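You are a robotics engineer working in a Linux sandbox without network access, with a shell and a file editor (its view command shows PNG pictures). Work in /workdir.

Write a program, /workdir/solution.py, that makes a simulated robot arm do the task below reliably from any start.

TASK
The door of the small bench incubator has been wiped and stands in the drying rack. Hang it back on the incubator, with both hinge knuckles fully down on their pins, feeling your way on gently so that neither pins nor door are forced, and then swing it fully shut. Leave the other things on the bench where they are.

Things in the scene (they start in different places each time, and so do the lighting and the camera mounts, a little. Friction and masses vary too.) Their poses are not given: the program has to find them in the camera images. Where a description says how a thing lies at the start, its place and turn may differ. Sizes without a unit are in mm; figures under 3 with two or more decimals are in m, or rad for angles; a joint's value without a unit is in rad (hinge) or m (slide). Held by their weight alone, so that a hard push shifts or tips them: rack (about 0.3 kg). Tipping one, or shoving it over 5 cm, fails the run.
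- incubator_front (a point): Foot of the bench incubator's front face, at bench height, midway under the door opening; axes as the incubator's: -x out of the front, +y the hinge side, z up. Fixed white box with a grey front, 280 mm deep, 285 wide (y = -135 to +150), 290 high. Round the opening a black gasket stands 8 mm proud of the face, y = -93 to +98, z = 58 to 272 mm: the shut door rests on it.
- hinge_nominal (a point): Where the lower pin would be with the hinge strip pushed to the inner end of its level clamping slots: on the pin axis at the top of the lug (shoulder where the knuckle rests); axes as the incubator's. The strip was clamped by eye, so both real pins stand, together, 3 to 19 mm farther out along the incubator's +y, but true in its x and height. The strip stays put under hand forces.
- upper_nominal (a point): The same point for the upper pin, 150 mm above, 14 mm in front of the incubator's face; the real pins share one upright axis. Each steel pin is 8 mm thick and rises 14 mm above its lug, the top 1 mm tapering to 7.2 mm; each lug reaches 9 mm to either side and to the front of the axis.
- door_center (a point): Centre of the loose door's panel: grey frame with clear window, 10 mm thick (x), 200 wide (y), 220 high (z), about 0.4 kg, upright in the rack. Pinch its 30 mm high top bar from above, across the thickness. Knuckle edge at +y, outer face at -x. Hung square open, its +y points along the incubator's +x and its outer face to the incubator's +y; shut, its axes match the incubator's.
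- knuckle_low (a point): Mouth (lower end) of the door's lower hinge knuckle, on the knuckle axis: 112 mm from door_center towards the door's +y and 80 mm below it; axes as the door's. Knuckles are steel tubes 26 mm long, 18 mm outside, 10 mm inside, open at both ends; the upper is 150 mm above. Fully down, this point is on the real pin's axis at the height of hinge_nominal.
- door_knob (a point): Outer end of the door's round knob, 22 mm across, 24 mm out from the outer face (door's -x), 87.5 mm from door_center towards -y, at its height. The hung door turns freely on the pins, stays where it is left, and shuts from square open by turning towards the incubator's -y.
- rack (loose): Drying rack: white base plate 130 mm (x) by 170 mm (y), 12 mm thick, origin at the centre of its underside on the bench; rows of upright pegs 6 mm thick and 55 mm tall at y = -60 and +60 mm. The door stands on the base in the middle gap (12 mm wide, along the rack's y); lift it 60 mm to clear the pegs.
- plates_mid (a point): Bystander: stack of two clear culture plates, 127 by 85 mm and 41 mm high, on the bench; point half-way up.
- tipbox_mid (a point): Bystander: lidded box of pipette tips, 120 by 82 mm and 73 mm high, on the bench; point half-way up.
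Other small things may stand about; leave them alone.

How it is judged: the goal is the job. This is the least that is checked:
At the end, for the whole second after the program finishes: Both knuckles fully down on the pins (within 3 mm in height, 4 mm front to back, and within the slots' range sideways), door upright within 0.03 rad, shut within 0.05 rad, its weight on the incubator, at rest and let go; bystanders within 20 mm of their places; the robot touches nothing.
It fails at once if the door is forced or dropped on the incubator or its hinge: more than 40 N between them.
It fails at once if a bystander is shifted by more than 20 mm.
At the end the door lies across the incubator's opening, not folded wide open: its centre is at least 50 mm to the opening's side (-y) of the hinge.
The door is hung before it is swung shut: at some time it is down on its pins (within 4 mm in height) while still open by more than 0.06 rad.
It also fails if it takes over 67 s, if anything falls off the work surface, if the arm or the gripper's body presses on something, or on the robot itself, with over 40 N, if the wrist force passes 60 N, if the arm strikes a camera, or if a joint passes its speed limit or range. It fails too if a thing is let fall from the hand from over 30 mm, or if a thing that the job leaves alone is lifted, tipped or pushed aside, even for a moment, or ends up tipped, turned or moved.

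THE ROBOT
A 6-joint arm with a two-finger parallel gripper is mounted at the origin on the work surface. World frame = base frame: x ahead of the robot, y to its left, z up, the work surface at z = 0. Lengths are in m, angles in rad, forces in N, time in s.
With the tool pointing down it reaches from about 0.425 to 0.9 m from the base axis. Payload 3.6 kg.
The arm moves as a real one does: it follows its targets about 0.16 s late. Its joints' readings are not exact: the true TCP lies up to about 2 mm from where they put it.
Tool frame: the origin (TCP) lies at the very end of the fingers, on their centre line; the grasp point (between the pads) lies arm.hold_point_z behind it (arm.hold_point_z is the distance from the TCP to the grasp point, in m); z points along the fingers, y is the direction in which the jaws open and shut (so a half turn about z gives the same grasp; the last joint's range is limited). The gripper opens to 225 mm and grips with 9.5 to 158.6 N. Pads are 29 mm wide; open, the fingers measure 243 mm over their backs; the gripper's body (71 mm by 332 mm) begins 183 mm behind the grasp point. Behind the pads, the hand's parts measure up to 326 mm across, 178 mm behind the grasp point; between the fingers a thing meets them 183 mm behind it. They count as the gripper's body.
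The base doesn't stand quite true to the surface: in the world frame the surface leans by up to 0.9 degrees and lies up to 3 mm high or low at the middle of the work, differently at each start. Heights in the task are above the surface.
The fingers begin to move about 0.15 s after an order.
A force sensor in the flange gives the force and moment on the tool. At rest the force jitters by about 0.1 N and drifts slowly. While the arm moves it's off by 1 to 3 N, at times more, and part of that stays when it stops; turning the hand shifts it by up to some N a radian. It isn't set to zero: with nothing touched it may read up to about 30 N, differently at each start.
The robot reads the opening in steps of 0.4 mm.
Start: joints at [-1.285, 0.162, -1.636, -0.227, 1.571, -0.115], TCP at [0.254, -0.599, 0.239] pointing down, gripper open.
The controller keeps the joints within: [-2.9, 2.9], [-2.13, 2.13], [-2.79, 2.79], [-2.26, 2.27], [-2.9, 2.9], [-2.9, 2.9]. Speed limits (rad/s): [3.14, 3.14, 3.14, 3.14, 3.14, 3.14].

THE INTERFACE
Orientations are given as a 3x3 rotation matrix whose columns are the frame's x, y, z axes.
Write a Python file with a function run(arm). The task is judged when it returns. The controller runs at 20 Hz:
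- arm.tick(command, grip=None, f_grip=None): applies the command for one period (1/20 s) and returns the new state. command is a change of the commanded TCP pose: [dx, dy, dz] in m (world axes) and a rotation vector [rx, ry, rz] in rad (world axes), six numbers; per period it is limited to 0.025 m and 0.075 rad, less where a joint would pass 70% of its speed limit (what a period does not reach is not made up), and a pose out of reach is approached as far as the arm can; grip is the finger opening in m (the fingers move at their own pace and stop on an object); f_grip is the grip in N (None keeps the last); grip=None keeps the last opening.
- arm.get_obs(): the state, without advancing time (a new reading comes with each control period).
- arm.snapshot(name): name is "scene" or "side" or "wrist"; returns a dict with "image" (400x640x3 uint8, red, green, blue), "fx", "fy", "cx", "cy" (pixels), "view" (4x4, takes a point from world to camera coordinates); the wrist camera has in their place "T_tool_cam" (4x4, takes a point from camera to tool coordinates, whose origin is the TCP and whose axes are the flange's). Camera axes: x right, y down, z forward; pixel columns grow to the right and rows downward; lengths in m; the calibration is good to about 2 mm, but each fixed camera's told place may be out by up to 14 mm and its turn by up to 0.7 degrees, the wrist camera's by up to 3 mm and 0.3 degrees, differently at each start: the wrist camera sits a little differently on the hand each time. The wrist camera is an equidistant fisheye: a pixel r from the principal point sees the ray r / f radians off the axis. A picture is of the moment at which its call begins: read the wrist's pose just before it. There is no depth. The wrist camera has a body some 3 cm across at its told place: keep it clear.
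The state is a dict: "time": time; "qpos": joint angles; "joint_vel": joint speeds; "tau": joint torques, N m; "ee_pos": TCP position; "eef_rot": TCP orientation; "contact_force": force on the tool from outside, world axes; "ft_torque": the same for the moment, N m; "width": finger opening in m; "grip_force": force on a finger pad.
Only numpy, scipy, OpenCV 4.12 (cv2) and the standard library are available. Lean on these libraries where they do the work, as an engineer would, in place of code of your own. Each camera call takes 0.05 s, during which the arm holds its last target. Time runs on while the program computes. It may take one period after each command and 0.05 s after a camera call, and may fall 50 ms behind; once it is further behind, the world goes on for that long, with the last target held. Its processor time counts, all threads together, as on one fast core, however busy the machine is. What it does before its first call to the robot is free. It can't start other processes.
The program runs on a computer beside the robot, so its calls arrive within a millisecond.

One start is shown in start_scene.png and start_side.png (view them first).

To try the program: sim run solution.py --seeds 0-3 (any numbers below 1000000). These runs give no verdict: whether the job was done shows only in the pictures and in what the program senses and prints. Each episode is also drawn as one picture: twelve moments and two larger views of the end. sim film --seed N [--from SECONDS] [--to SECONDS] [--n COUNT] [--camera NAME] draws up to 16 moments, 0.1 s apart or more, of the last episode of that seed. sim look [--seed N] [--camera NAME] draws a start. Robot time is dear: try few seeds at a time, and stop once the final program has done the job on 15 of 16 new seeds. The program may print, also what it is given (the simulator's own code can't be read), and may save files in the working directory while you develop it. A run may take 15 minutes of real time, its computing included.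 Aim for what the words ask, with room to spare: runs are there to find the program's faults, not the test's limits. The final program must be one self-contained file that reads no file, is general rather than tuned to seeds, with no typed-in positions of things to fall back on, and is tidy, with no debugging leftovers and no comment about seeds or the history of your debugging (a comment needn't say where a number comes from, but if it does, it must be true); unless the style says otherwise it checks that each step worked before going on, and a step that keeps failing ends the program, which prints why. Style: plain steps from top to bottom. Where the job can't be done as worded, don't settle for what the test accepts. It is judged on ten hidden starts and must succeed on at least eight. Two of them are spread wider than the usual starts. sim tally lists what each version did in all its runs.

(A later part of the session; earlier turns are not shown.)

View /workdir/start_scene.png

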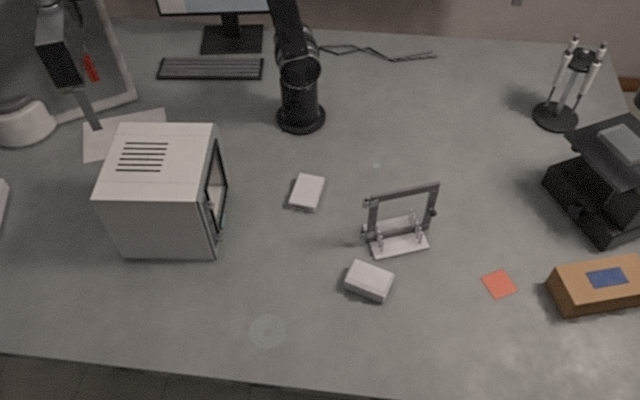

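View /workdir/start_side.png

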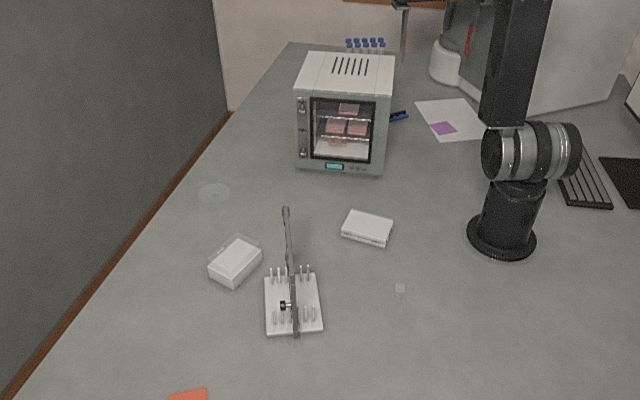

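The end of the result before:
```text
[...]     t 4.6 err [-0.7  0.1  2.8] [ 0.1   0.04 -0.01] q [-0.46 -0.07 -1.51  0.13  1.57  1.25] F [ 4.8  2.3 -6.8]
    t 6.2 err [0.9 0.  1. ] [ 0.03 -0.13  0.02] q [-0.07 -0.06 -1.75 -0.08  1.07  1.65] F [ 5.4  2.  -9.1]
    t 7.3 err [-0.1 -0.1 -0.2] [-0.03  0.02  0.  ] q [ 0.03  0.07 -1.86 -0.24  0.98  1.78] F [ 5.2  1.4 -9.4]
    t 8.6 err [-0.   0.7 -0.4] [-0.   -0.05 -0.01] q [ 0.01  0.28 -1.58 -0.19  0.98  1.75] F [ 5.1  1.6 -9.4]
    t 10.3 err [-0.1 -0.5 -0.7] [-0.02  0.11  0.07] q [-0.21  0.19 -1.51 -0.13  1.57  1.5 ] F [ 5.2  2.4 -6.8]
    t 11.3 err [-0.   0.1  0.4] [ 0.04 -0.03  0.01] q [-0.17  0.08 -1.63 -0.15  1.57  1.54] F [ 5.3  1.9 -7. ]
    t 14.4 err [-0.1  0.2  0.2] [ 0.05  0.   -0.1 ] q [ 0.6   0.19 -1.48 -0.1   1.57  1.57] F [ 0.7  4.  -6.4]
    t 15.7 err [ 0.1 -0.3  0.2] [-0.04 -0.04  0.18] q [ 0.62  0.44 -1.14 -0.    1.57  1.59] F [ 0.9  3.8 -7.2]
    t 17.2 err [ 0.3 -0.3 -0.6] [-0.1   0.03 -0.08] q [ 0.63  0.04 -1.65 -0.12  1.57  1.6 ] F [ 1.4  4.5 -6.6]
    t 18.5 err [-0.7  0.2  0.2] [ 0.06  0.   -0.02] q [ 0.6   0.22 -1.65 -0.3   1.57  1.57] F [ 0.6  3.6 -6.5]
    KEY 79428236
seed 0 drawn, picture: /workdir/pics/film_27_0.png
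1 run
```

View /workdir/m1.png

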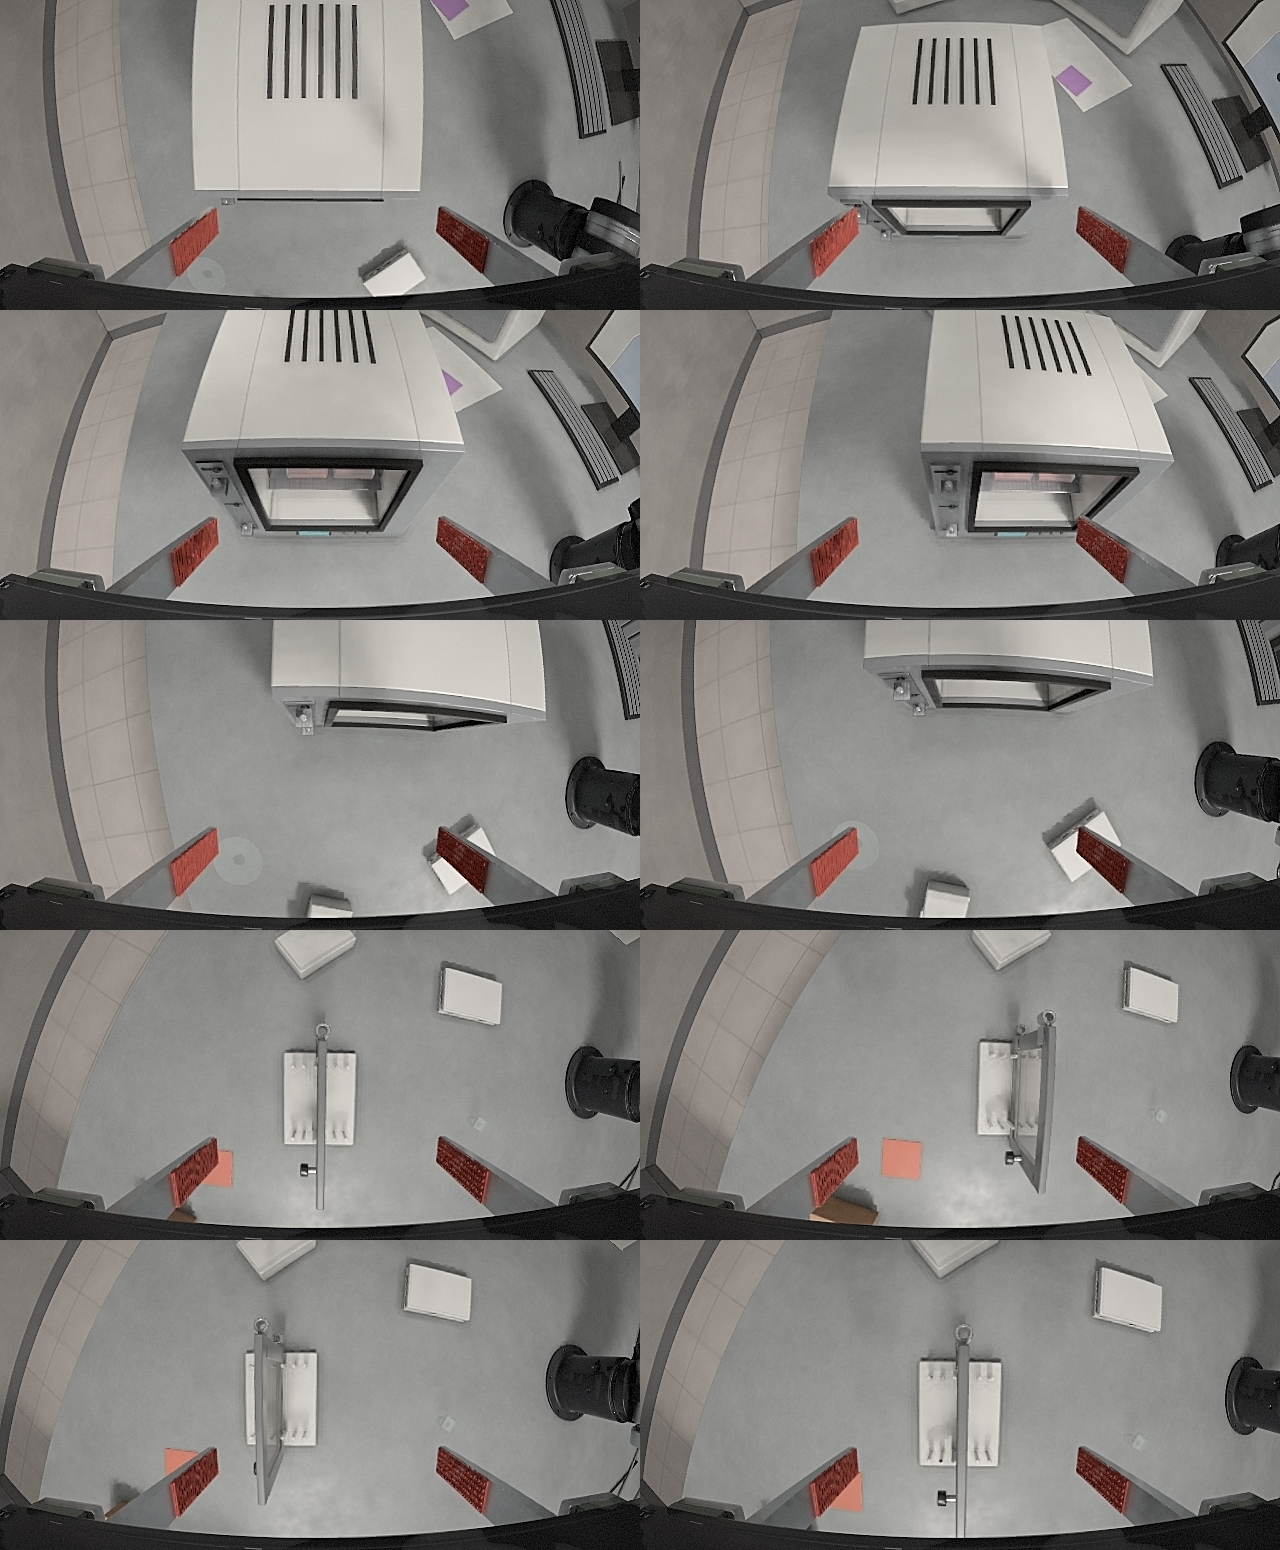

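```bash
cd /workdir; python3 -c "
import pickle,cv2,numpy as np
I=[s['image'][:,:,::-1] for T,s in pickle.load(open('data/v0.pkl','rb'))['shots']]
def c(i,x,y,h=45): return cv2.resize(I[i][y-h:y+h,x-h:x+h],(540,540),interpolation=cv2.INTER_CUBIC)
cv2.imwrite('m1.png',np.vstack([np.hstack([c(0,228,200,22),c(2,232,187),c(3,312,187)]),np.hstack([c(4,305,95,30),c(5,270,75,30),c(7,395,100,30)]),np.hstack([c(6,322,110,30),c(9,322,100,30),c(9,320,200,90)])]))"
```

View /workdir/m1.png

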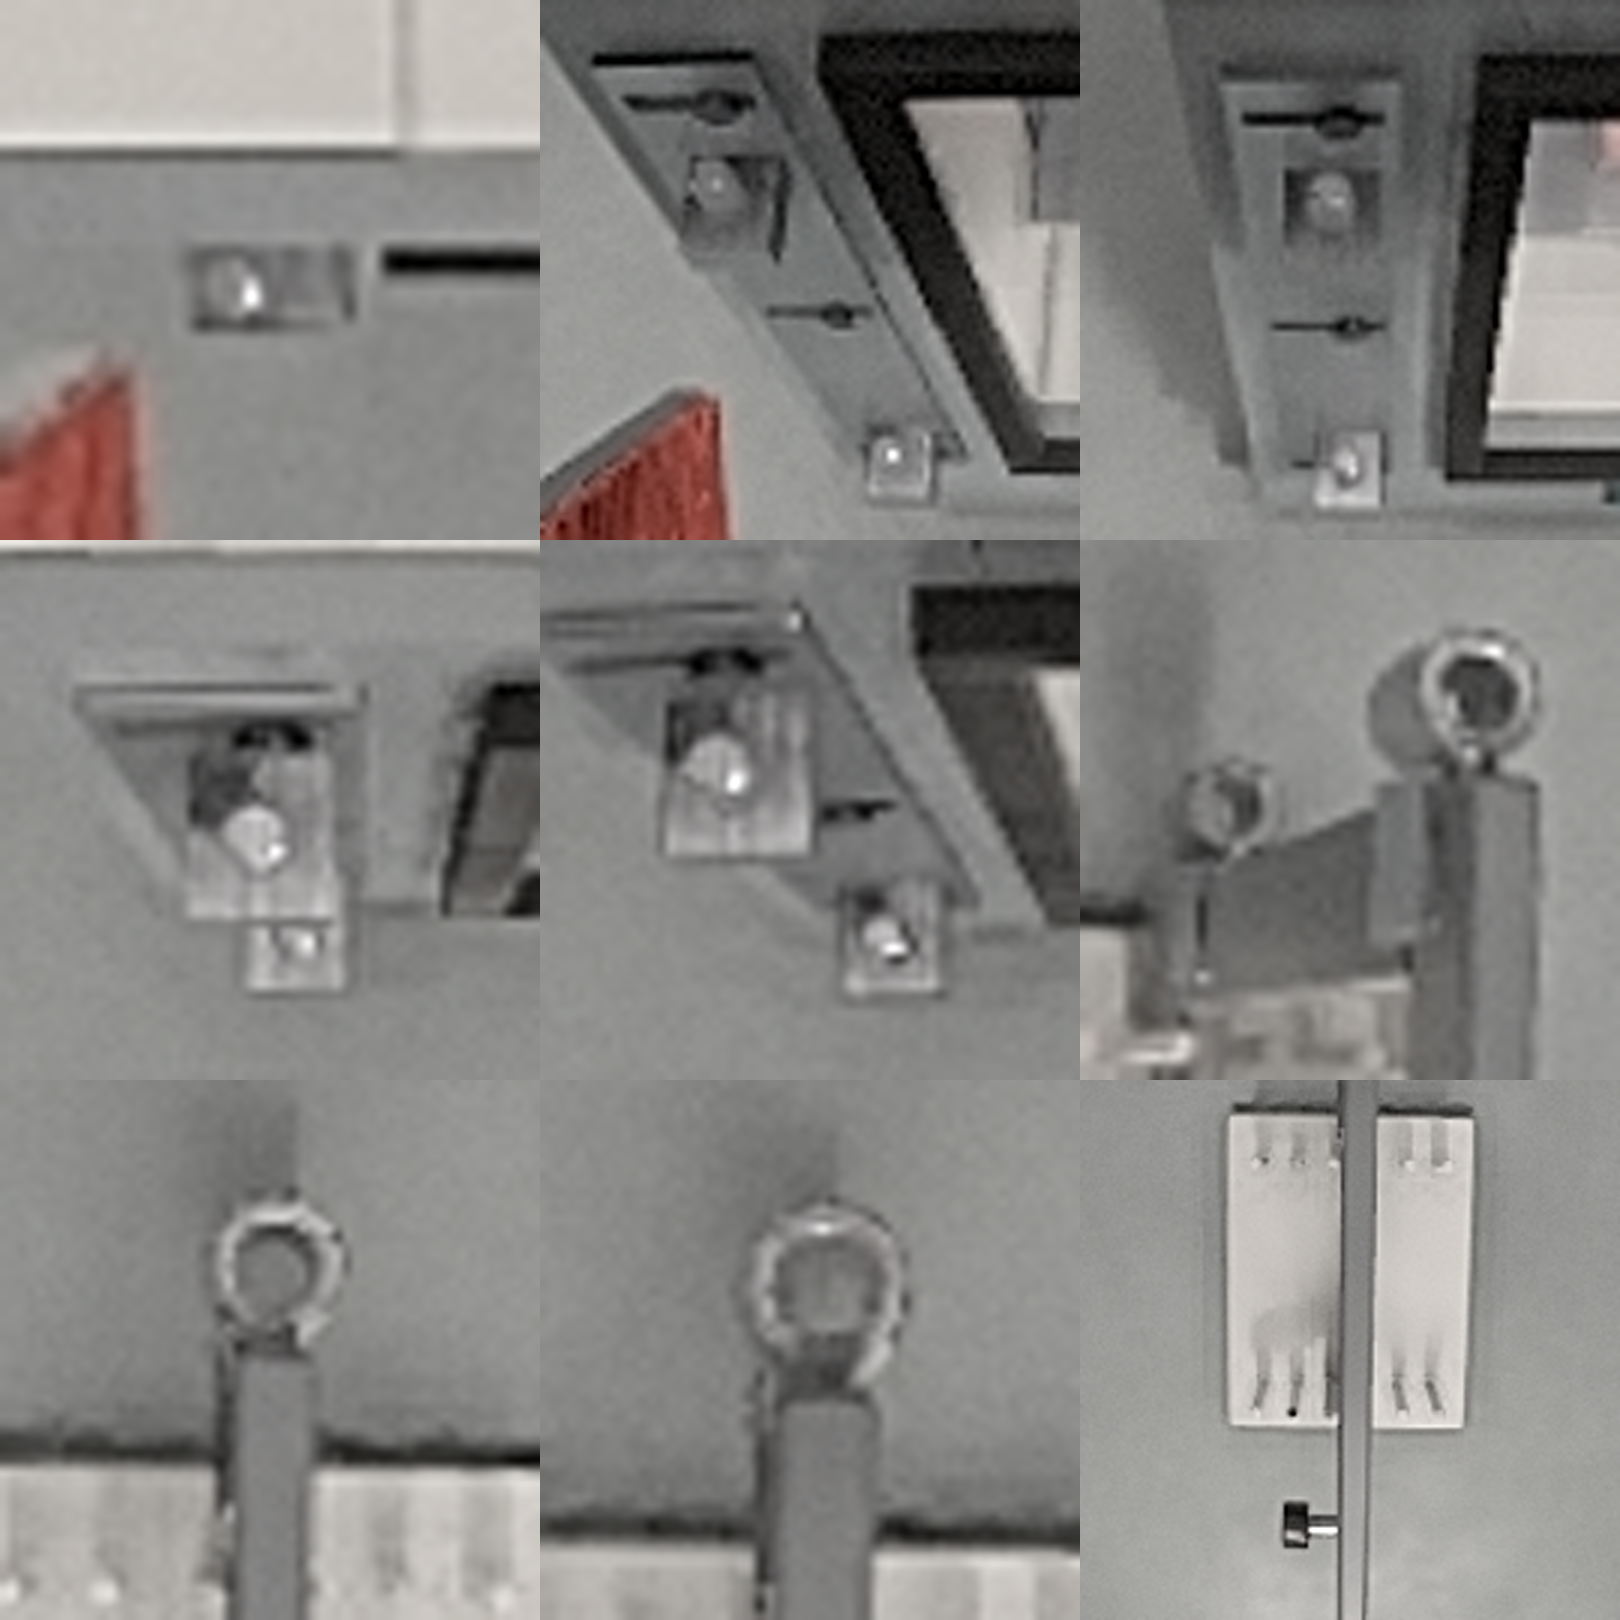

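```bash
cd /workdir; cat > fit.py <<'E'
def sample(img,uv):
    uv=uv.astype(np.float32)
    return cv2.remap(img,uv[...,0],uv[...,1],cv2.INTER_CUBIC,borderMode=cv2.BORDER_REPLICATE)
def clear(v,uv):
    u,r=uv.T
    return (u>8)&(u<632)&(r>8)&(r<280)&((r<200)|((u>225)&(u<430)))
def profiles(v,T,E,reach):
    uv,n=normals(v,T,E)
    s=np.arange(-reach-.5,reach+.51,.25)
    t=n[:,::-1]*[1,-1]
    g=sum(sample(v.grey,(uv+k*t)[:,None]+s[:,None]*n[:,None]) for k in(-1,0,1))/3
    d=g[:,4:]-g[:,:-4]
    d=np.where(E[:,6:].any(1)[:,None],d,abs(d))
    return uv,n,s[2:-2],d
def match(v,T,E,reach):
    uv,n,s,d=profiles(v,T,E,reach)
    w=d*np.exp(-.5*(s/reach)**2)
    peak=(d[:,1:-1]>=d[:,:-2])&(d[:,1:-1]>d[:,2:])
    w=np.where(peak,w[:,1:-1],0); k=w.argmax(1)+1; i=np.arange(len(k))
    a,b,c=d[i,k-1],d[i,k],d[i,k+1]
    off=s[k]+.125*(a-c)/np.minimum(a-2*b+c,-1e-6)
    seen=clear(v,uv); ok=seen&(w.max(1)>4)
    return apply(T,E[ok,:3]),n[ok],off[ok],b[ok],seen.sum()
def twist(d): return pose(d[:3],d[3:])
def log6(T): return np.r_[T[:3,3],Rot.from_matrix(T[:3,:3]).as_rotvec()]
def jac(F,p,g): return np.c_[g@F[:3,:3],np.cross(p-F[:3,3],g)@F[:3,:3]]
def fit(views,T0,model,sig,mount_sig,reaches,view_sig=(3e-4,)*3+(6e-4,)*3,verbose=False):
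    N=len(views); prior=np.r_[sig,mount_sig,np.tile(view_sig,N)]
    x=np.zeros(len(prior)); cams=[v.cam for v in views]
    for reach in reaches:
        T=T0@twist(x[:6]); H=np.diag(prior**-2.); b=-H@x; res=[];seen=0
        for k,v in enumerate(views):
            cols=np.r_[0:12,12+6*k:18+6*k]
            v.cam=cams[k]@twist(x[6:12]+x[cols[12:]])
            p,n,off,st,m=match(v,T,model(apply(np.linalg.inv(T),v.cam[:3,3])),reach)
            g=np.stack([((v.pixels(p+1e-4*e)-v.pixels(p))*n).sum(1) for e in np.eye(3)],1)/1e-4
            Jc=-jac(v.cam,p,g); J=np.c_[jac(T,p,g),Jc,Jc]
            w=np.minimum(st/20,1)/(1+(off/(.2*reach))**2)/.5**2
            H[np.ix_(cols,cols)]+=J.T@(J*w[:,None]); b[cols]+=J.T@(w*off); res.append(off);seen+=m
        x+=np.linalg.solve(H,b)
    for v,c in zip(views,cams): v.cam=c
    if verbose: print('med',[round(float(np.median(abs(r))),2) for r in res],'sd',np.round(1e3*np.sqrt(np.diag(np.linalg.inv(H)))[:12],2),'\nx',np.round(1e3*x[:12],2),'\nviews',np.round(1e3*x[12:],1))
    return T0@twist(x[:6]),twist(x[6:12]),(abs(np.concatenate(res))<.7).sum()/seen
def rectify(v,T,o,a,b,na,nb,res):
    A,B=np.meshgrid(np.arange(na)*res,np.arange(nb)*res)
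    P=(np.array(o)+A[...,None]*a+B[...,None]*b)/1e3
    return sample(v.grey,v.pixels(apply(T,P)))
def silhouette(eye,y0,y1,z0,z1,front,back,dark):
    out=[]
    for a,b,d in rx(0,y0,y1,z0,z1,dark):
        x=back if (eye*1e3-a)@d<0 else front
        out.append((a+x*X,b+x*X,d))
    return out
E
cat > t2.py <<'E'
exec(open('vis.py').read());exec(open('fit.py').read())
import pickle
np.set_printoptions(suppress=True,linewidth=200,precision=4)
d=pickle.load(open('data/v0.pkl','rb'))
V=[View(s,T) for T,s in d['shots']]
def model(eye):
    return edges([((12,150,290),(280,150,290),Y),((12,-135,290),(280,-135,290),-Y),((280,-135,290),(280,150,290),0*X)]+(silhouette(eye,-93,98,58,272,-8,0,1) if eye[0]<-.03 else []),.006)
T,M,q=fit(V[:6],d['inc'],model,[.02]*3+[.02,.02,.1],[.002]*3+[.003]*3,[12,8,6,4,3,2,2,2],verbose=True)
print(T,q)
for v in V: v.cam=v.cam@M
cv2.imwrite('m1.png',np.vstack([np.hstack([draw(v,T,model(apply(np.linalg.inv(T),v.cam[:3,3])),k=2)[:560,300:1150] for v in V[2*k:2*k+2]]) for k in range(3)]))
import matplotlib; matplotlib.use('Agg'); import matplotlib.pyplot as plt
f,ax=plt.subplots(2,2,figsize=(18,18))
ax=ax.ravel()
ax[0].imshow(rectify(V[1],T,(-20,-150,290),Y,X,640,640,.5),cmap='gray',extent=(-150,170,-20,300),origin='lower')
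for a,i,x in((ax[1],2,-8),(ax[2],3,-3),(ax[3],2,-3)): a.imshow(rectify(V[i],T,(x,-150,-20),Y,Z,640,640,.5),cmap='gray',extent=(-150,170,-20,300),origin='lower')
plt.tight_layout();plt.savefig('m2.png',dpi=90)
E
python3 t2.py
```

```text
med [0.3, 0.16, 0.21, 0.54, 0.35, 0.28] sd [0.92 2.19 0.64 1.72 2.22 1.88 1.99 0.93 0.61 2.23 1.56 1.82] 
x [ 4.21 15.5  -2.22  3.78  1.63  0.14  0.12  0.46 -0.07  0.74  2.34 -5.29] 
views [ 0.1 -0.   0.1 -0.   0.2 -0.2  0.2 -0.2 -0.3  0.4  0.5  0.1  0.2  0.   0.2  0.1  0.2 -0.1  0.   0.1  0.  -0.3 -0.   0.  -0.4 -0.  -0.1 -0.2 -0.6  0.2 -0.1  0.1  0.   0.1 -0.2 -0.2]
[[-0.1394  0.9902 -0.004   0.5448]
 [-0.9902 -0.1394 -0.0011 -0.1863]
 [-0.0016  0.0038  1.     -0.0022]
 [ 0.      0.      0.      1.    ]] 0.7933014354066986
Traceback (most recent call last):
  File "/workdir/t2.py", line 12, in <module>
    import matplotlib; matplotlib.use('Agg'); import matplotlib.pyplot as plt
    ^^^^^^^^^^^^^^^^^
ModuleNotFoundError: No module named 'matplotlib'
```

```bash
cd /workdir; sed -i '/^import matplotlib/,$d' t2.py; cat >> fit.py <<'E'
def show(img,a0,b0,res,tick=20,gain=1):
    im=cv2.cvtColor(np.clip(img*gain,0,255).astype(np.uint8)[::-1].copy(),cv2.COLOR_GRAY2BGR);h,w=img.shape
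    for a in range(-400,400,tick):
        u=int(round((a-a0)/res)); r=h-1-int(round((a-b0)/res))
        if 0<=u<w: cv2.line(im,(u,0),(u,8),(0,0,255)); cv2.putText(im,str(a),(u-10,20),0,.35,(0,0,255))
        if 0<=r<h: cv2.line(im,(0,r),(8,r),(0,0,255)); cv2.putText(im,str(a),(10,r+4),0,.35,(0,0,255))
    return im
E
cat >> t2.py <<'E'
I=[show(rectify(V[1],T,(-20,-150,290),Y,X,800,800,.4),-150,-20,.4)]
for i,x in((2,-8),(3,-3),(2,-3)): I.append(show(rectify(V[i],T,(x,-150,-20),Y,Z,800,800,.4),-150,-20,.4,gain=1.4))
cv2.imwrite('m2.png',np.vstack([np.hstack(I[:2]),np.hstack(I[2:])]))
E
python3 t2.py >/dev/null
```

View /workdir/m1.png

View /workdir/m2.png

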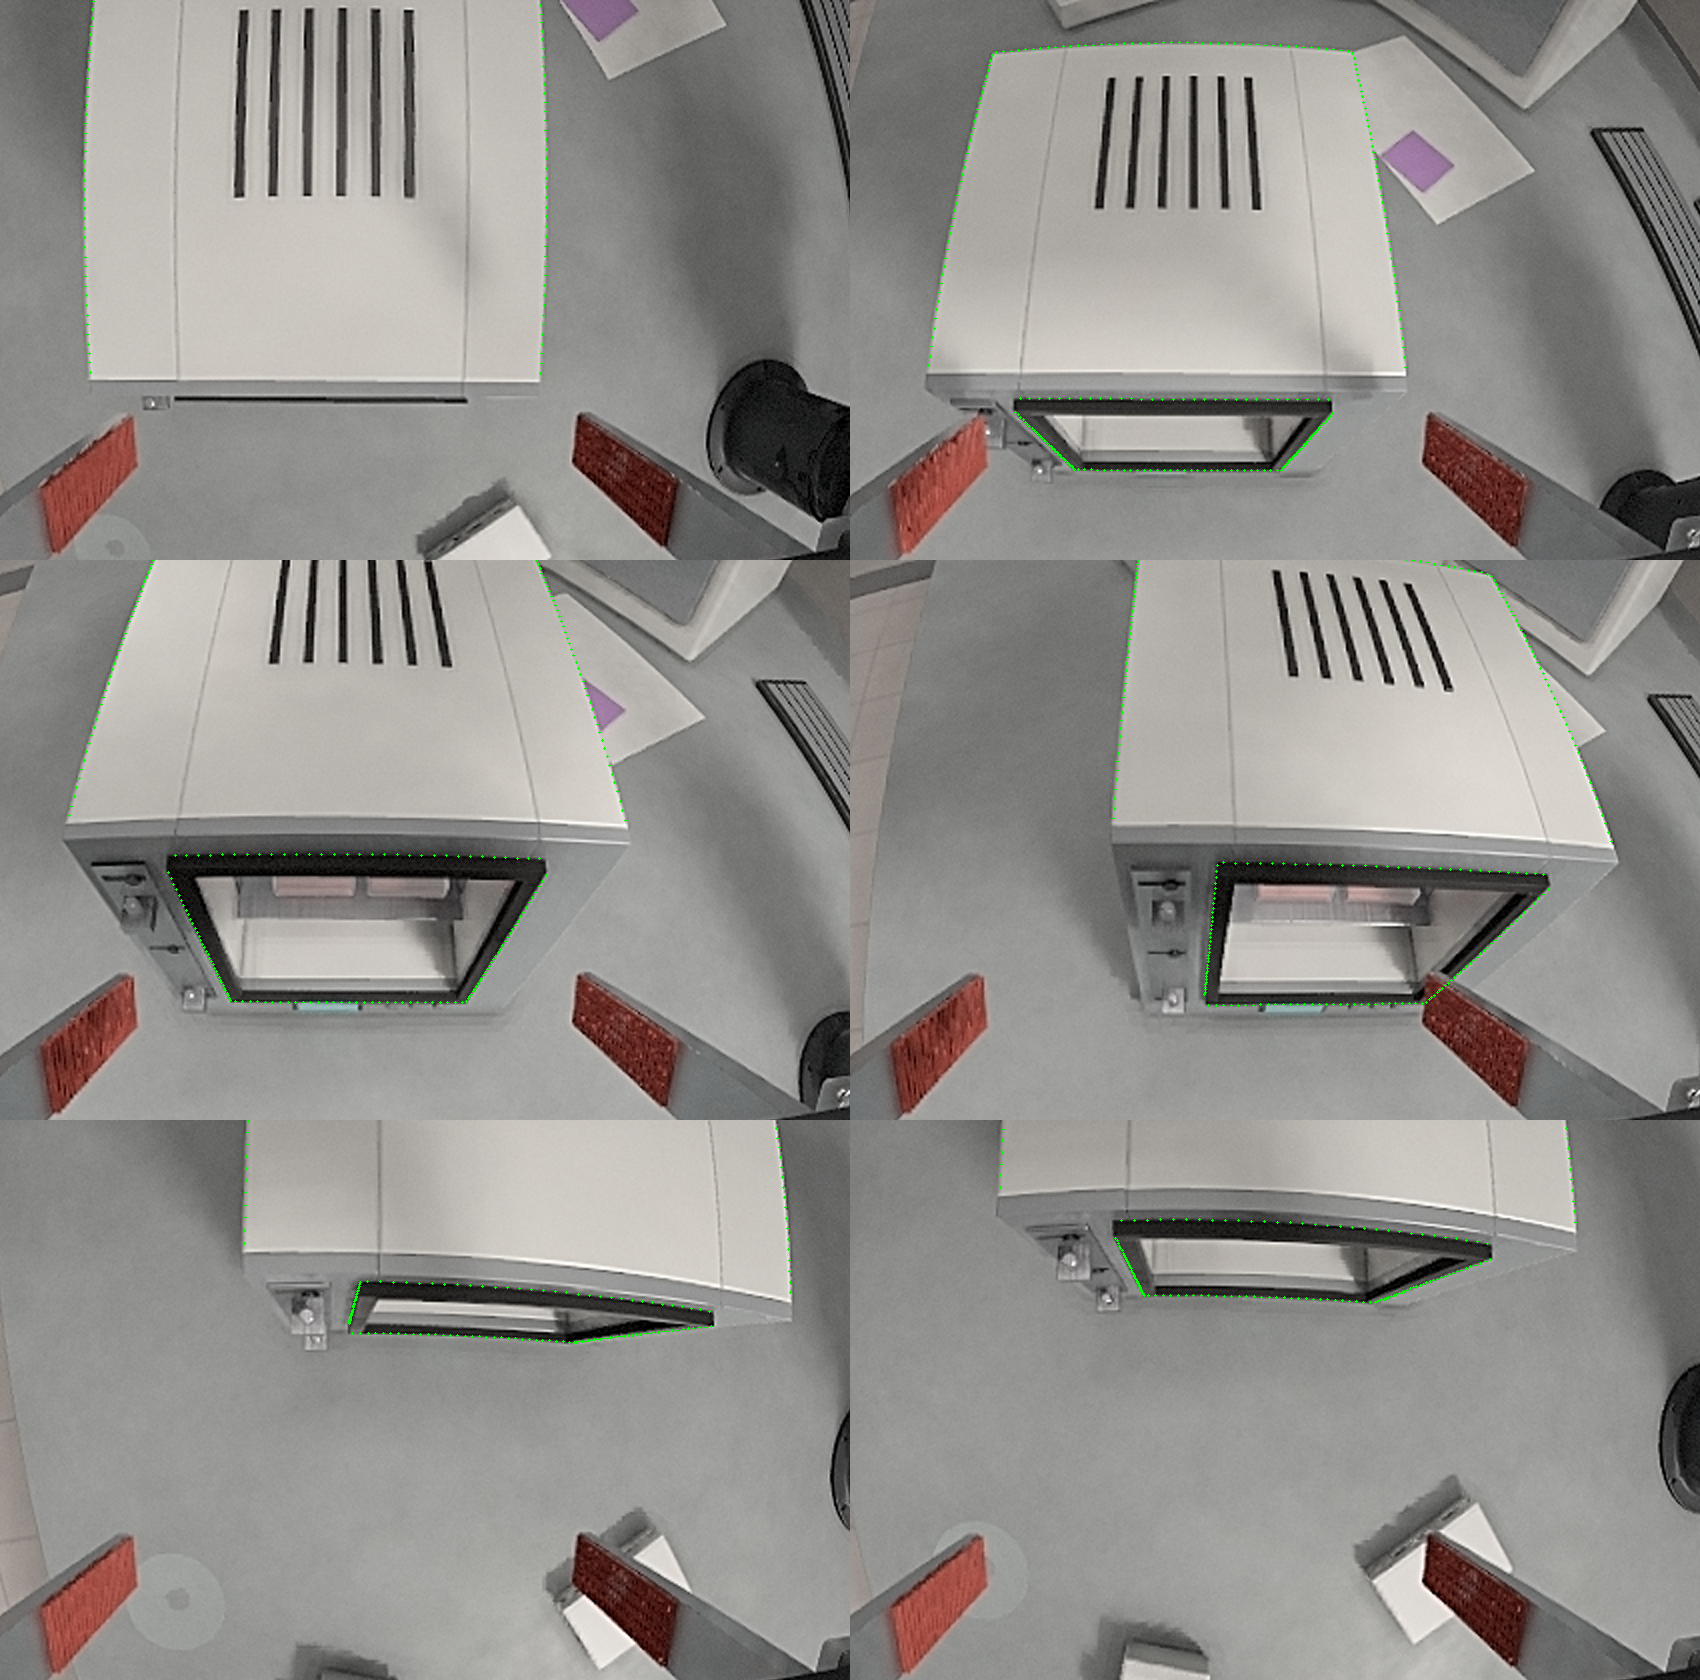

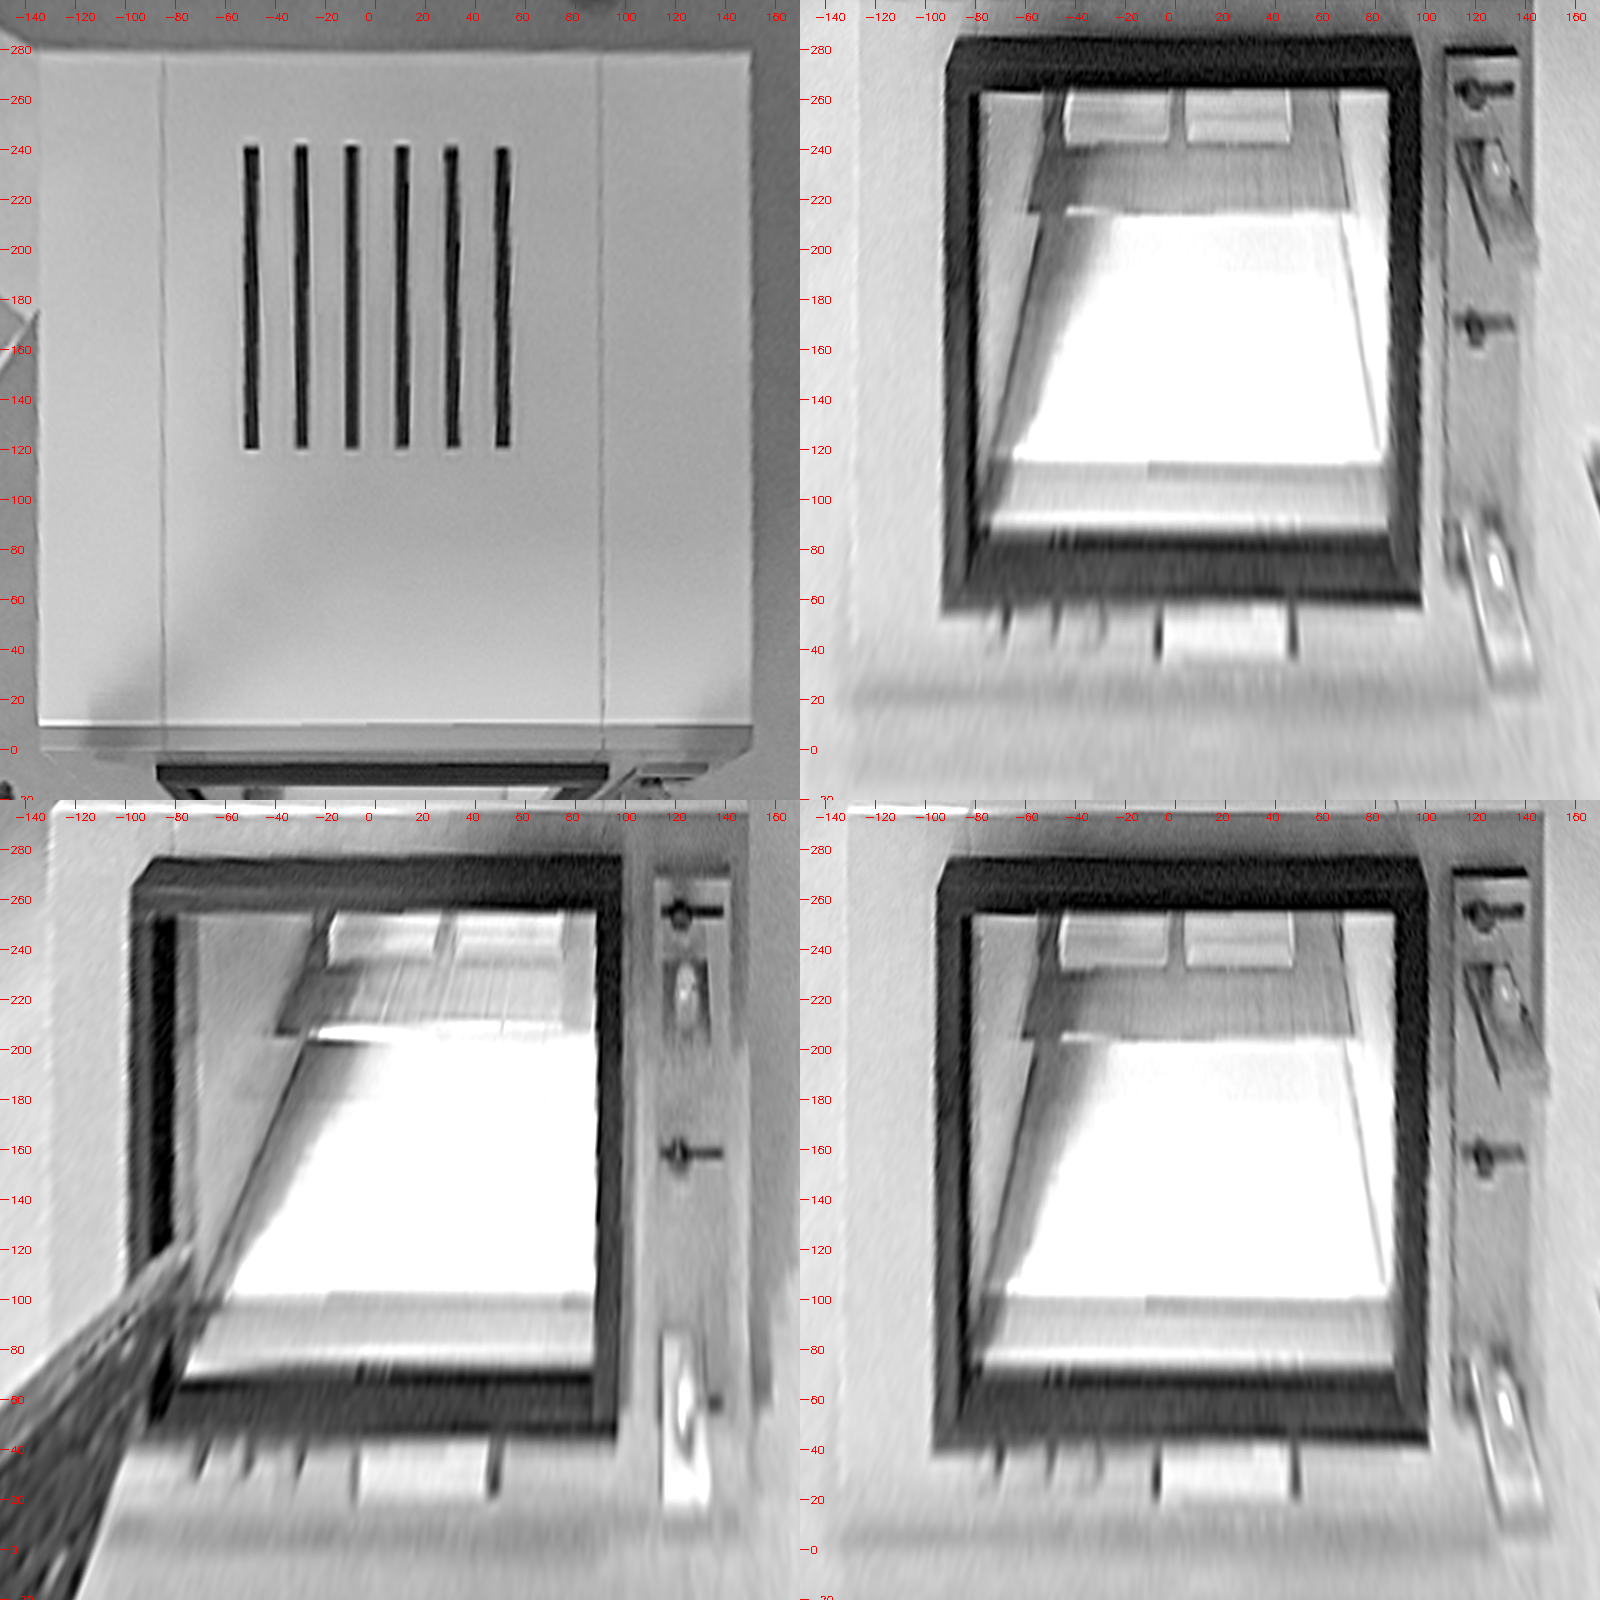

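```bash
cd /workdir; cat > t3.py <<'E'
exec(open('vis.py').read());exec(open('fit.py').read())
import pickle
np.set_printoptions(suppress=True,linewidth=200,precision=4)
d=pickle.load(open('data/v0.pkl','rb'))
V=[View(s,T) for T,s in d['shots']]
def segs(eye,fine):
    s=[((10,150,290),(280,150,290),Y),((10,-135,290),(280,-135,290),-Y),((280,-135,290),(280,150,290),0*X),((10,-135,290),(10,150,290),-X)]
    if eye[0]<-.03: s+=silhouette(eye,-93,98,58,272,-8,0,1)+silhouette(eye,-83,88,68,262,-8,0,-1)
    if fine:
        for y in range(-50,51,20): s+=rz(290.5,120,240,y-3,y+3,1)
    return s
T,M,q=fit(V[:6],d['inc'],lambda e:edges(segs(e,0),.006),[.02]*3+[.02,.02,.1],[.002]*3+[.003]*3,[12,8,6,4,3,2,2,2],verbose=True)
for fs in (.995,.998,1.002,1.005,1.0):
    for v,(_,s) in zip(V,d['shots']): v.f=np.array([s['fx'],s['fy']])*fs
    T,M,q=fit(V[:6],T,lambda e:edges(segs(e,1),.006),[.02]*3+[.02,.02,.1],[.002]*3+[.003]*3,[3,2,2,2],verbose=True)
    print(fs,T[:3,2:].T.ravel(),q)
for v in V[:6]:
    v.cam=v.cam@M; eye=apply(np.linalg.inv(T),v.cam[:3,3]); print(eye)
    r=[]
    for s in segs(eye,1):
        o=match(v,T,edges([s],.003),2)[2]; r.append(np.median(o) if len(o) else np.nan)
    print(np.round(r[:-24],1),np.round(np.nanmean(np.reshape(r[-24:],(6,4)),0),1))
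E
python3 t3.py 2>/dev/null
```

```text
med [0.17, 0.35, 0.45, 0.47, 0.42, 0.4] sd [0.91 2.13 0.56 1.41 2.13 1.6  1.99 0.94 0.54 2.18 1.33 1.58] 
x [  5.96   8.6   -2.26  -1.89  -1.63   6.56  -0.01   2.85   0.34   8.32  12.99 -11.41] 
views [ 0.9 -0.4  0.2  0.4  1.4  0.2  0.7 -0.2  0.1  0.4  0.9  0.   0.6 -0.3  0.2  0.6  1.  -0.2 -0.8  0.5 -0.2 -0.3 -1.  -0.1 -0.8  0.2  0.1 -0.3 -1.3 -0.3 -0.6  0.3 -0.4 -0.5 -0.6 -0. ]
med [0.38, 0.49, 0.6, 0.72, 0.59, 0.37] sd [1.09 2.16 0.55 1.47 2.17 1.6  1.99 0.85 0.54 2.18 1.46 1.55] 
x [-1.1  -0.27 -0.89  3.44 -0.9  -6.71  0.01  3.77  1.35  7.46  9.5  -1.57] 
views [ 0.  -0.2  0.3  0.2  0.1 -0.3 -0.1  0.   0.3 -0.7 -0.2  0.1  0.  -0.1  0.   0.3  0.4 -0.6  0.5  0.  -0.1  0.4  0.5  0.8 -0.3 -0.  -0.1  0.  -0.4  0.  -0.1  0.4 -0.3 -0.   0.  -0. ]
0.995 [-0.0012  0.0027  1.      0.5376 -0.186  -0.0032] 0.46217616580310883
med [0.24, 0.25, 0.3, 0.34, 0.42, 0.41] sd [1.16 2.12 0.57 1.31 2.2  1.57 1.99 0.92 0.54 2.22 1.35 1.53] 
x [ -5.91   1.42  -1.07   4.5    3.31 -12.57   0.13   7.04   1.14   4.64   0.31   5.  ] 
views [ 0.1 -0.4  0.3  0.3  0.1 -0.4  0.2  0.3  0.1 -0.4  0.2  0.1 -0.3  0.2  0.2 -0.2 -0.6 -0.  -0.5 -0.4  0.   0.1 -0.7 -0.7  0.2 -0.1 -0.4  0.5  0.5  0.4  0.3  0.5 -0.2 -0.2  0.5  0.8]
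0.998 [-0.0061  0.0001  1.      0.5398 -0.1803 -0.0042] 0.48201936376210236
med [0.19, 0.46, 0.39, 0.42, 0.67, 0.78] sd [1.37 2.23 0.72 1.78 2.5  1.84 1.99 1.2  0.64 2.45 1.79 1.69] 
x [  3.75  -3.73  -1.02  -8.62 -15.56   4.25  -0.03  -0.49   2.53  -0.64   5.35  -2.42] 
views [ 0.1 -0.  -0.1  0.1  0.   0.2  0.1  0.1  0.3 -0.3  0.3 -0.2  0.1 -0.3 -0.1  0.8  0.  -0.   0.1  0.1 -0.1  0.   0.3  0.4 -0.5  0.1  0.1 -0.2 -0.7 -0.3  0.1  0.   0.1 -0.5  0.3 -0.2]
1.002 [ 0.0047  0.0142  0.9999  0.5355 -0.1835 -0.0053] 0.2905777166437414
med [0.15, 0.52, 0.45, 0.71, 0.47, 0.45] sd [1.33 2.2  0.69 1.69 2.43 1.75 1.99 1.16 0.61 2.42 1.67 1.63] 
x [  4.91   2.27  -0.79  -1.   -15.18   5.51   0.02  -1.18  -1.08   0.79  -3.5   -5.87] 
views [ 0.1 -0.  -0.1  0.1  0.1  0.1  0.1 -0.2  0.  -0.3  0.3 -0.1  0.   0.2  0.  -0.6 -0.2  0.3  0.1 -0.1 -0.1 -0.6  0.3 -0.6 -0.   0.1  0.1  0.8 -0.2  0.2 -0.3 -0.1 -0.   0.5 -0.5 -0.1]
1.005 [ 0.0079  0.0291  0.9995  0.5371 -0.1887 -0.006 ] 0.34674922600619196
med [0.51, 0.43, 0.86, 0.46, 0.69, 0.5] sd [1.34 2.19 0.65 1.66 2.48 1.77 1.99 0.88 0.61 2.48 1.65 1.67] 
x [-6.31  6.35 -3.27 18.8  -3.91  7.    0.13  7.05  1.58  2.37 -6.66 -1.25] 
views [ 1.1 -0.   0.1  0.   1.5  0.6 -0.5 -0.1  0.4 -0.5 -0.9 -0.3 -0.4  0.3  0.  -0.6 -0.5 -0.6 -0.4 -0.2 -0.1 -0.6 -0.6 -0.7  0.   0.  -0.2  1.2 -0.   0.4  0.2  0.2 -0.2  0.5  0.2  0.4]
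1.0 [-0.0102  0.0355  0.9993  0.5442 -0.1834 -0.0095] 0.3336766220391349
[0.1018 0.0026 0.6622]
[1.5 nan nan nan] [-1.4 -1.  -0.6  nan]
[-0.0801  0.0034  0.6294]
[-1.7  0.1 -0.3 -1.1 -0.2  0.7  0.5  nan -0.3  0.4  0.4 -0.7] [-1.5  1.9 -0.9  nan]
[-0.1423  0.0222  0.5413]
[-1.7 -0.   nan  0.3 -0.8 -0.4 -0.3  nan  0.2 -1.2 -0.7 -1.2] [-1.3  nan -0.8 -1.7]
[-0.1422  0.122   0.5497]
[ nan -0.1  nan -0.6 -0.8 -0.4 -0.5  nan  0.1 -0.5  1.1 -1. ] [ 0.1  nan -0.7 -0.8]
[-0.0309  0.1177  0.5716]
[ nan  0.5  nan -0.7  0.7 -1.1  0.3 -0.7 -1.5 -0.4  0.4 -0.2] [nan nan nan nan]
[-0.0613  0.0722  0.5742]
[ nan  0.8  nan -0.5  0.3 -0.2  0.1 -0.4 -0.8 -0.1  0.1  0.2] [nan nan nan nan]
```

```bash
cd /workdir; python3 - <<'E'
s=open('t3.py').read()
a=s.index('T,M,q=fit');b=s.index('for v in V[:6]')
s=s[:a]+'''T=np.array([[-0.1394,0.9902,-0.004,0.5448],[-0.9902,-0.1394,-0.0011,-0.1863],[-0.0016,0.0038,1.,-0.0022],[0,0,0,1]]);T0=pose(T[:3,3],Rot.from_matrix(T[:3,:3]).as_rotvec())
for fs in (.995,.998,1.002,1.005,1.0):
    for v,(_,s) in zip(V,d['shots']): v.f=np.array([s['fx'],s['fy']])*fs
    T,M,q=fit(V[:6],T0,lambda e:edges(segs(e,1),.006),[.02]*3+[.02,.02,.1],[.002]*3+[.003]*3,[5,4,3,3,2,2,2,2,2,2],verbose=True)
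    print(fs,T[:3,2:].T.ravel(),q)
'''+s[b:]
open('t3.py','w').write(s)
E
python3 t3.py 2>/dev/null
```

```text
med [0.2, 0.25, 0.27, 0.19, 0.34, 0.27] sd [0.83 2.08 0.5  1.1  1.84 1.31 1.99 0.68 0.5  1.84 1.08 1.3 ] 
x [-0.63  0.21  1.26 -3.13  3.49 -4.34 -0.01 -0.48  1.64 -0.25  2.22 -4.14] 
views [ 0.1  0.1  0.  -0.2 -0.4  0.2  0.1 -0.   0.   0.4  0.3  0.4 -0.1 -0.1 -0.   0.3 -0.1  0.1 -0.1  0.  -0.  -0.1 -0.1 -0.4 -0.  -0.   0.1 -0.2  0.3 -0.2  0.  -0.  -0.1 -0.2  0.  -0.1]
0.995 [-0.0014 -0.005   1.      0.5451 -0.1857 -0.0009] 0.9227304227304227
med [0.2, 0.26, 0.26, 0.19, 0.34, 0.26] sd [0.83 2.08 0.5  1.1  1.84 1.31 1.99 0.68 0.5  1.84 1.08 1.3 ] 
x [-0.46  0.06  1.16 -3.32  3.96 -4.5  -0.02 -0.66  0.54 -0.1   2.54 -4.09] 
views [ 0.1  0.  -0.  -0.1 -0.4  0.2  0.1 -0.  -0.1  0.3  0.2  0.4 -0.1 -0.   0.   0.2 -0.1  0.1 -0.1  0.1 -0.  -0.1  0.  -0.4 -0.  -0.   0.1 -0.1  0.3 -0.3  0.  -0.  -0.1 -0.2  0.  -0.2]
0.998 [-0.0013 -0.0055  1.      0.5449 -0.1859 -0.001 ] 0.9237435008665511
med [0.2, 0.26, 0.26, 0.19, 0.33, 0.26] sd [0.83 2.08 0.5  1.1  1.84 1.31 1.99 0.68 0.5  1.84 1.08 1.3 ] 
x [-0.26 -0.14  1.03 -3.62  4.67 -4.76 -0.03 -0.92 -0.93  0.03  2.94 -3.98] 
views [ 0.1 -0.  -0.   0.  -0.4  0.3  0.1 -0.1 -0.2  0.2  0.1  0.4 -0.1 -0.   0.1  0.  -0.1  0.  -0.2  0.1 -0.  -0.1  0.1 -0.3 -0.   0.   0.1 -0.1  0.3 -0.4  0.  -0.  -0.  -0.1  0.1 -0.2]
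1.002 [-0.0011 -0.0062  1.      0.5447 -0.186  -0.0012] 0.9240638002773925
med [0.2, 0.27, 0.27, 0.2, 0.33, 0.27] sd [0.83 2.08 0.5  1.1  1.84 1.32 1.99 0.68 0.5  1.84 1.08 1.3 ] 
x [-0.12 -0.28  0.91 -3.83  5.15 -4.97 -0.03 -1.08 -2.02  0.14  3.2  -3.87] 
views [ 0.1 -0.1 -0.   0.1 -0.4  0.3  0.1 -0.1 -0.3  0.2  0.1  0.5 -0.1  0.   0.2 -0.1 -0.1  0.  -0.2  0.1 -0.  -0.2  0.2 -0.3  0.   0.   0.1 -0.   0.3 -0.4  0.  -0.   0.   0.   0.1 -0.3]
1.005 [-0.0009 -0.0067  1.      0.5445 -0.1861 -0.0013] 0.9239583333333333
med [0.2, 0.26, 0.26, 0.19, 0.33, 0.27] sd [0.83 2.08 0.5  1.1  1.84 1.31 1.99 0.68 0.5  1.84 1.08 1.3 ] 
x [-0.36 -0.07  1.09 -3.51  4.34 -4.66 -0.02 -0.8  -0.2  -0.05  2.79 -4.  ] 
views [ 0.1 -0.  -0.  -0.  -0.4  0.3  0.1 -0.1 -0.1  0.3  0.2  0.4 -0.1 -0.   0.1  0.1 -0.1  0.1 -0.1  0.1 -0.  -0.1  0.1 -0.4 -0.  -0.   0.1 -0.1  0.3 -0.3  0.  -0.  -0.  -0.1  0.1 -0.2]
1.0 [-0.0011 -0.0059  1.      0.5448 -0.1859 -0.0011] 0.9240901213171577
[ 0.0812 -0.0071  0.6574]
[ 0.3 -0.1  nan -0. ] [-0.2  nan -0.  -0.3]
[-0.1004 -0.0074  0.6212]
[ 0.  -0.   0.3 -0.2 -0.2  0.  -0.5 -0.5 -0.4 -0.5 -0.3 -0.4] [-0.4  0.4 -0.   0. ]
[-0.1596  0.0121  0.5318]
[ 0.1 -0.1  nan -0.1 -0.3 -0.2 -0.2 -0.2 -0.5 -0.2 -0.5 -0.7] [-0.2  nan -0.3 -0. ]
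[-0.1608  0.1118  0.5415]
[ 0.2  0.   nan -0.1 -0.5 -0.2 -0.1 -0.5 -0.5 -0.3 -0.5 -0.5] [ 0.1  0.4 -0.2 -0.1]
[-0.0489  0.1082  0.5633]
[ 0.2 -0.1  nan -0.  -0.5  0.1 -0.2 -1.5 -0.5 -0.6 -1.1 -0.4] [nan nan nan nan]
[-0.0789  0.0624  0.5641]
[ 0.6 -0.2  nan -0.  -0.4  0.  -0.2 -0.3 -0.4 -0.1 -0.4 -0.5] [nan nan nan nan]
```

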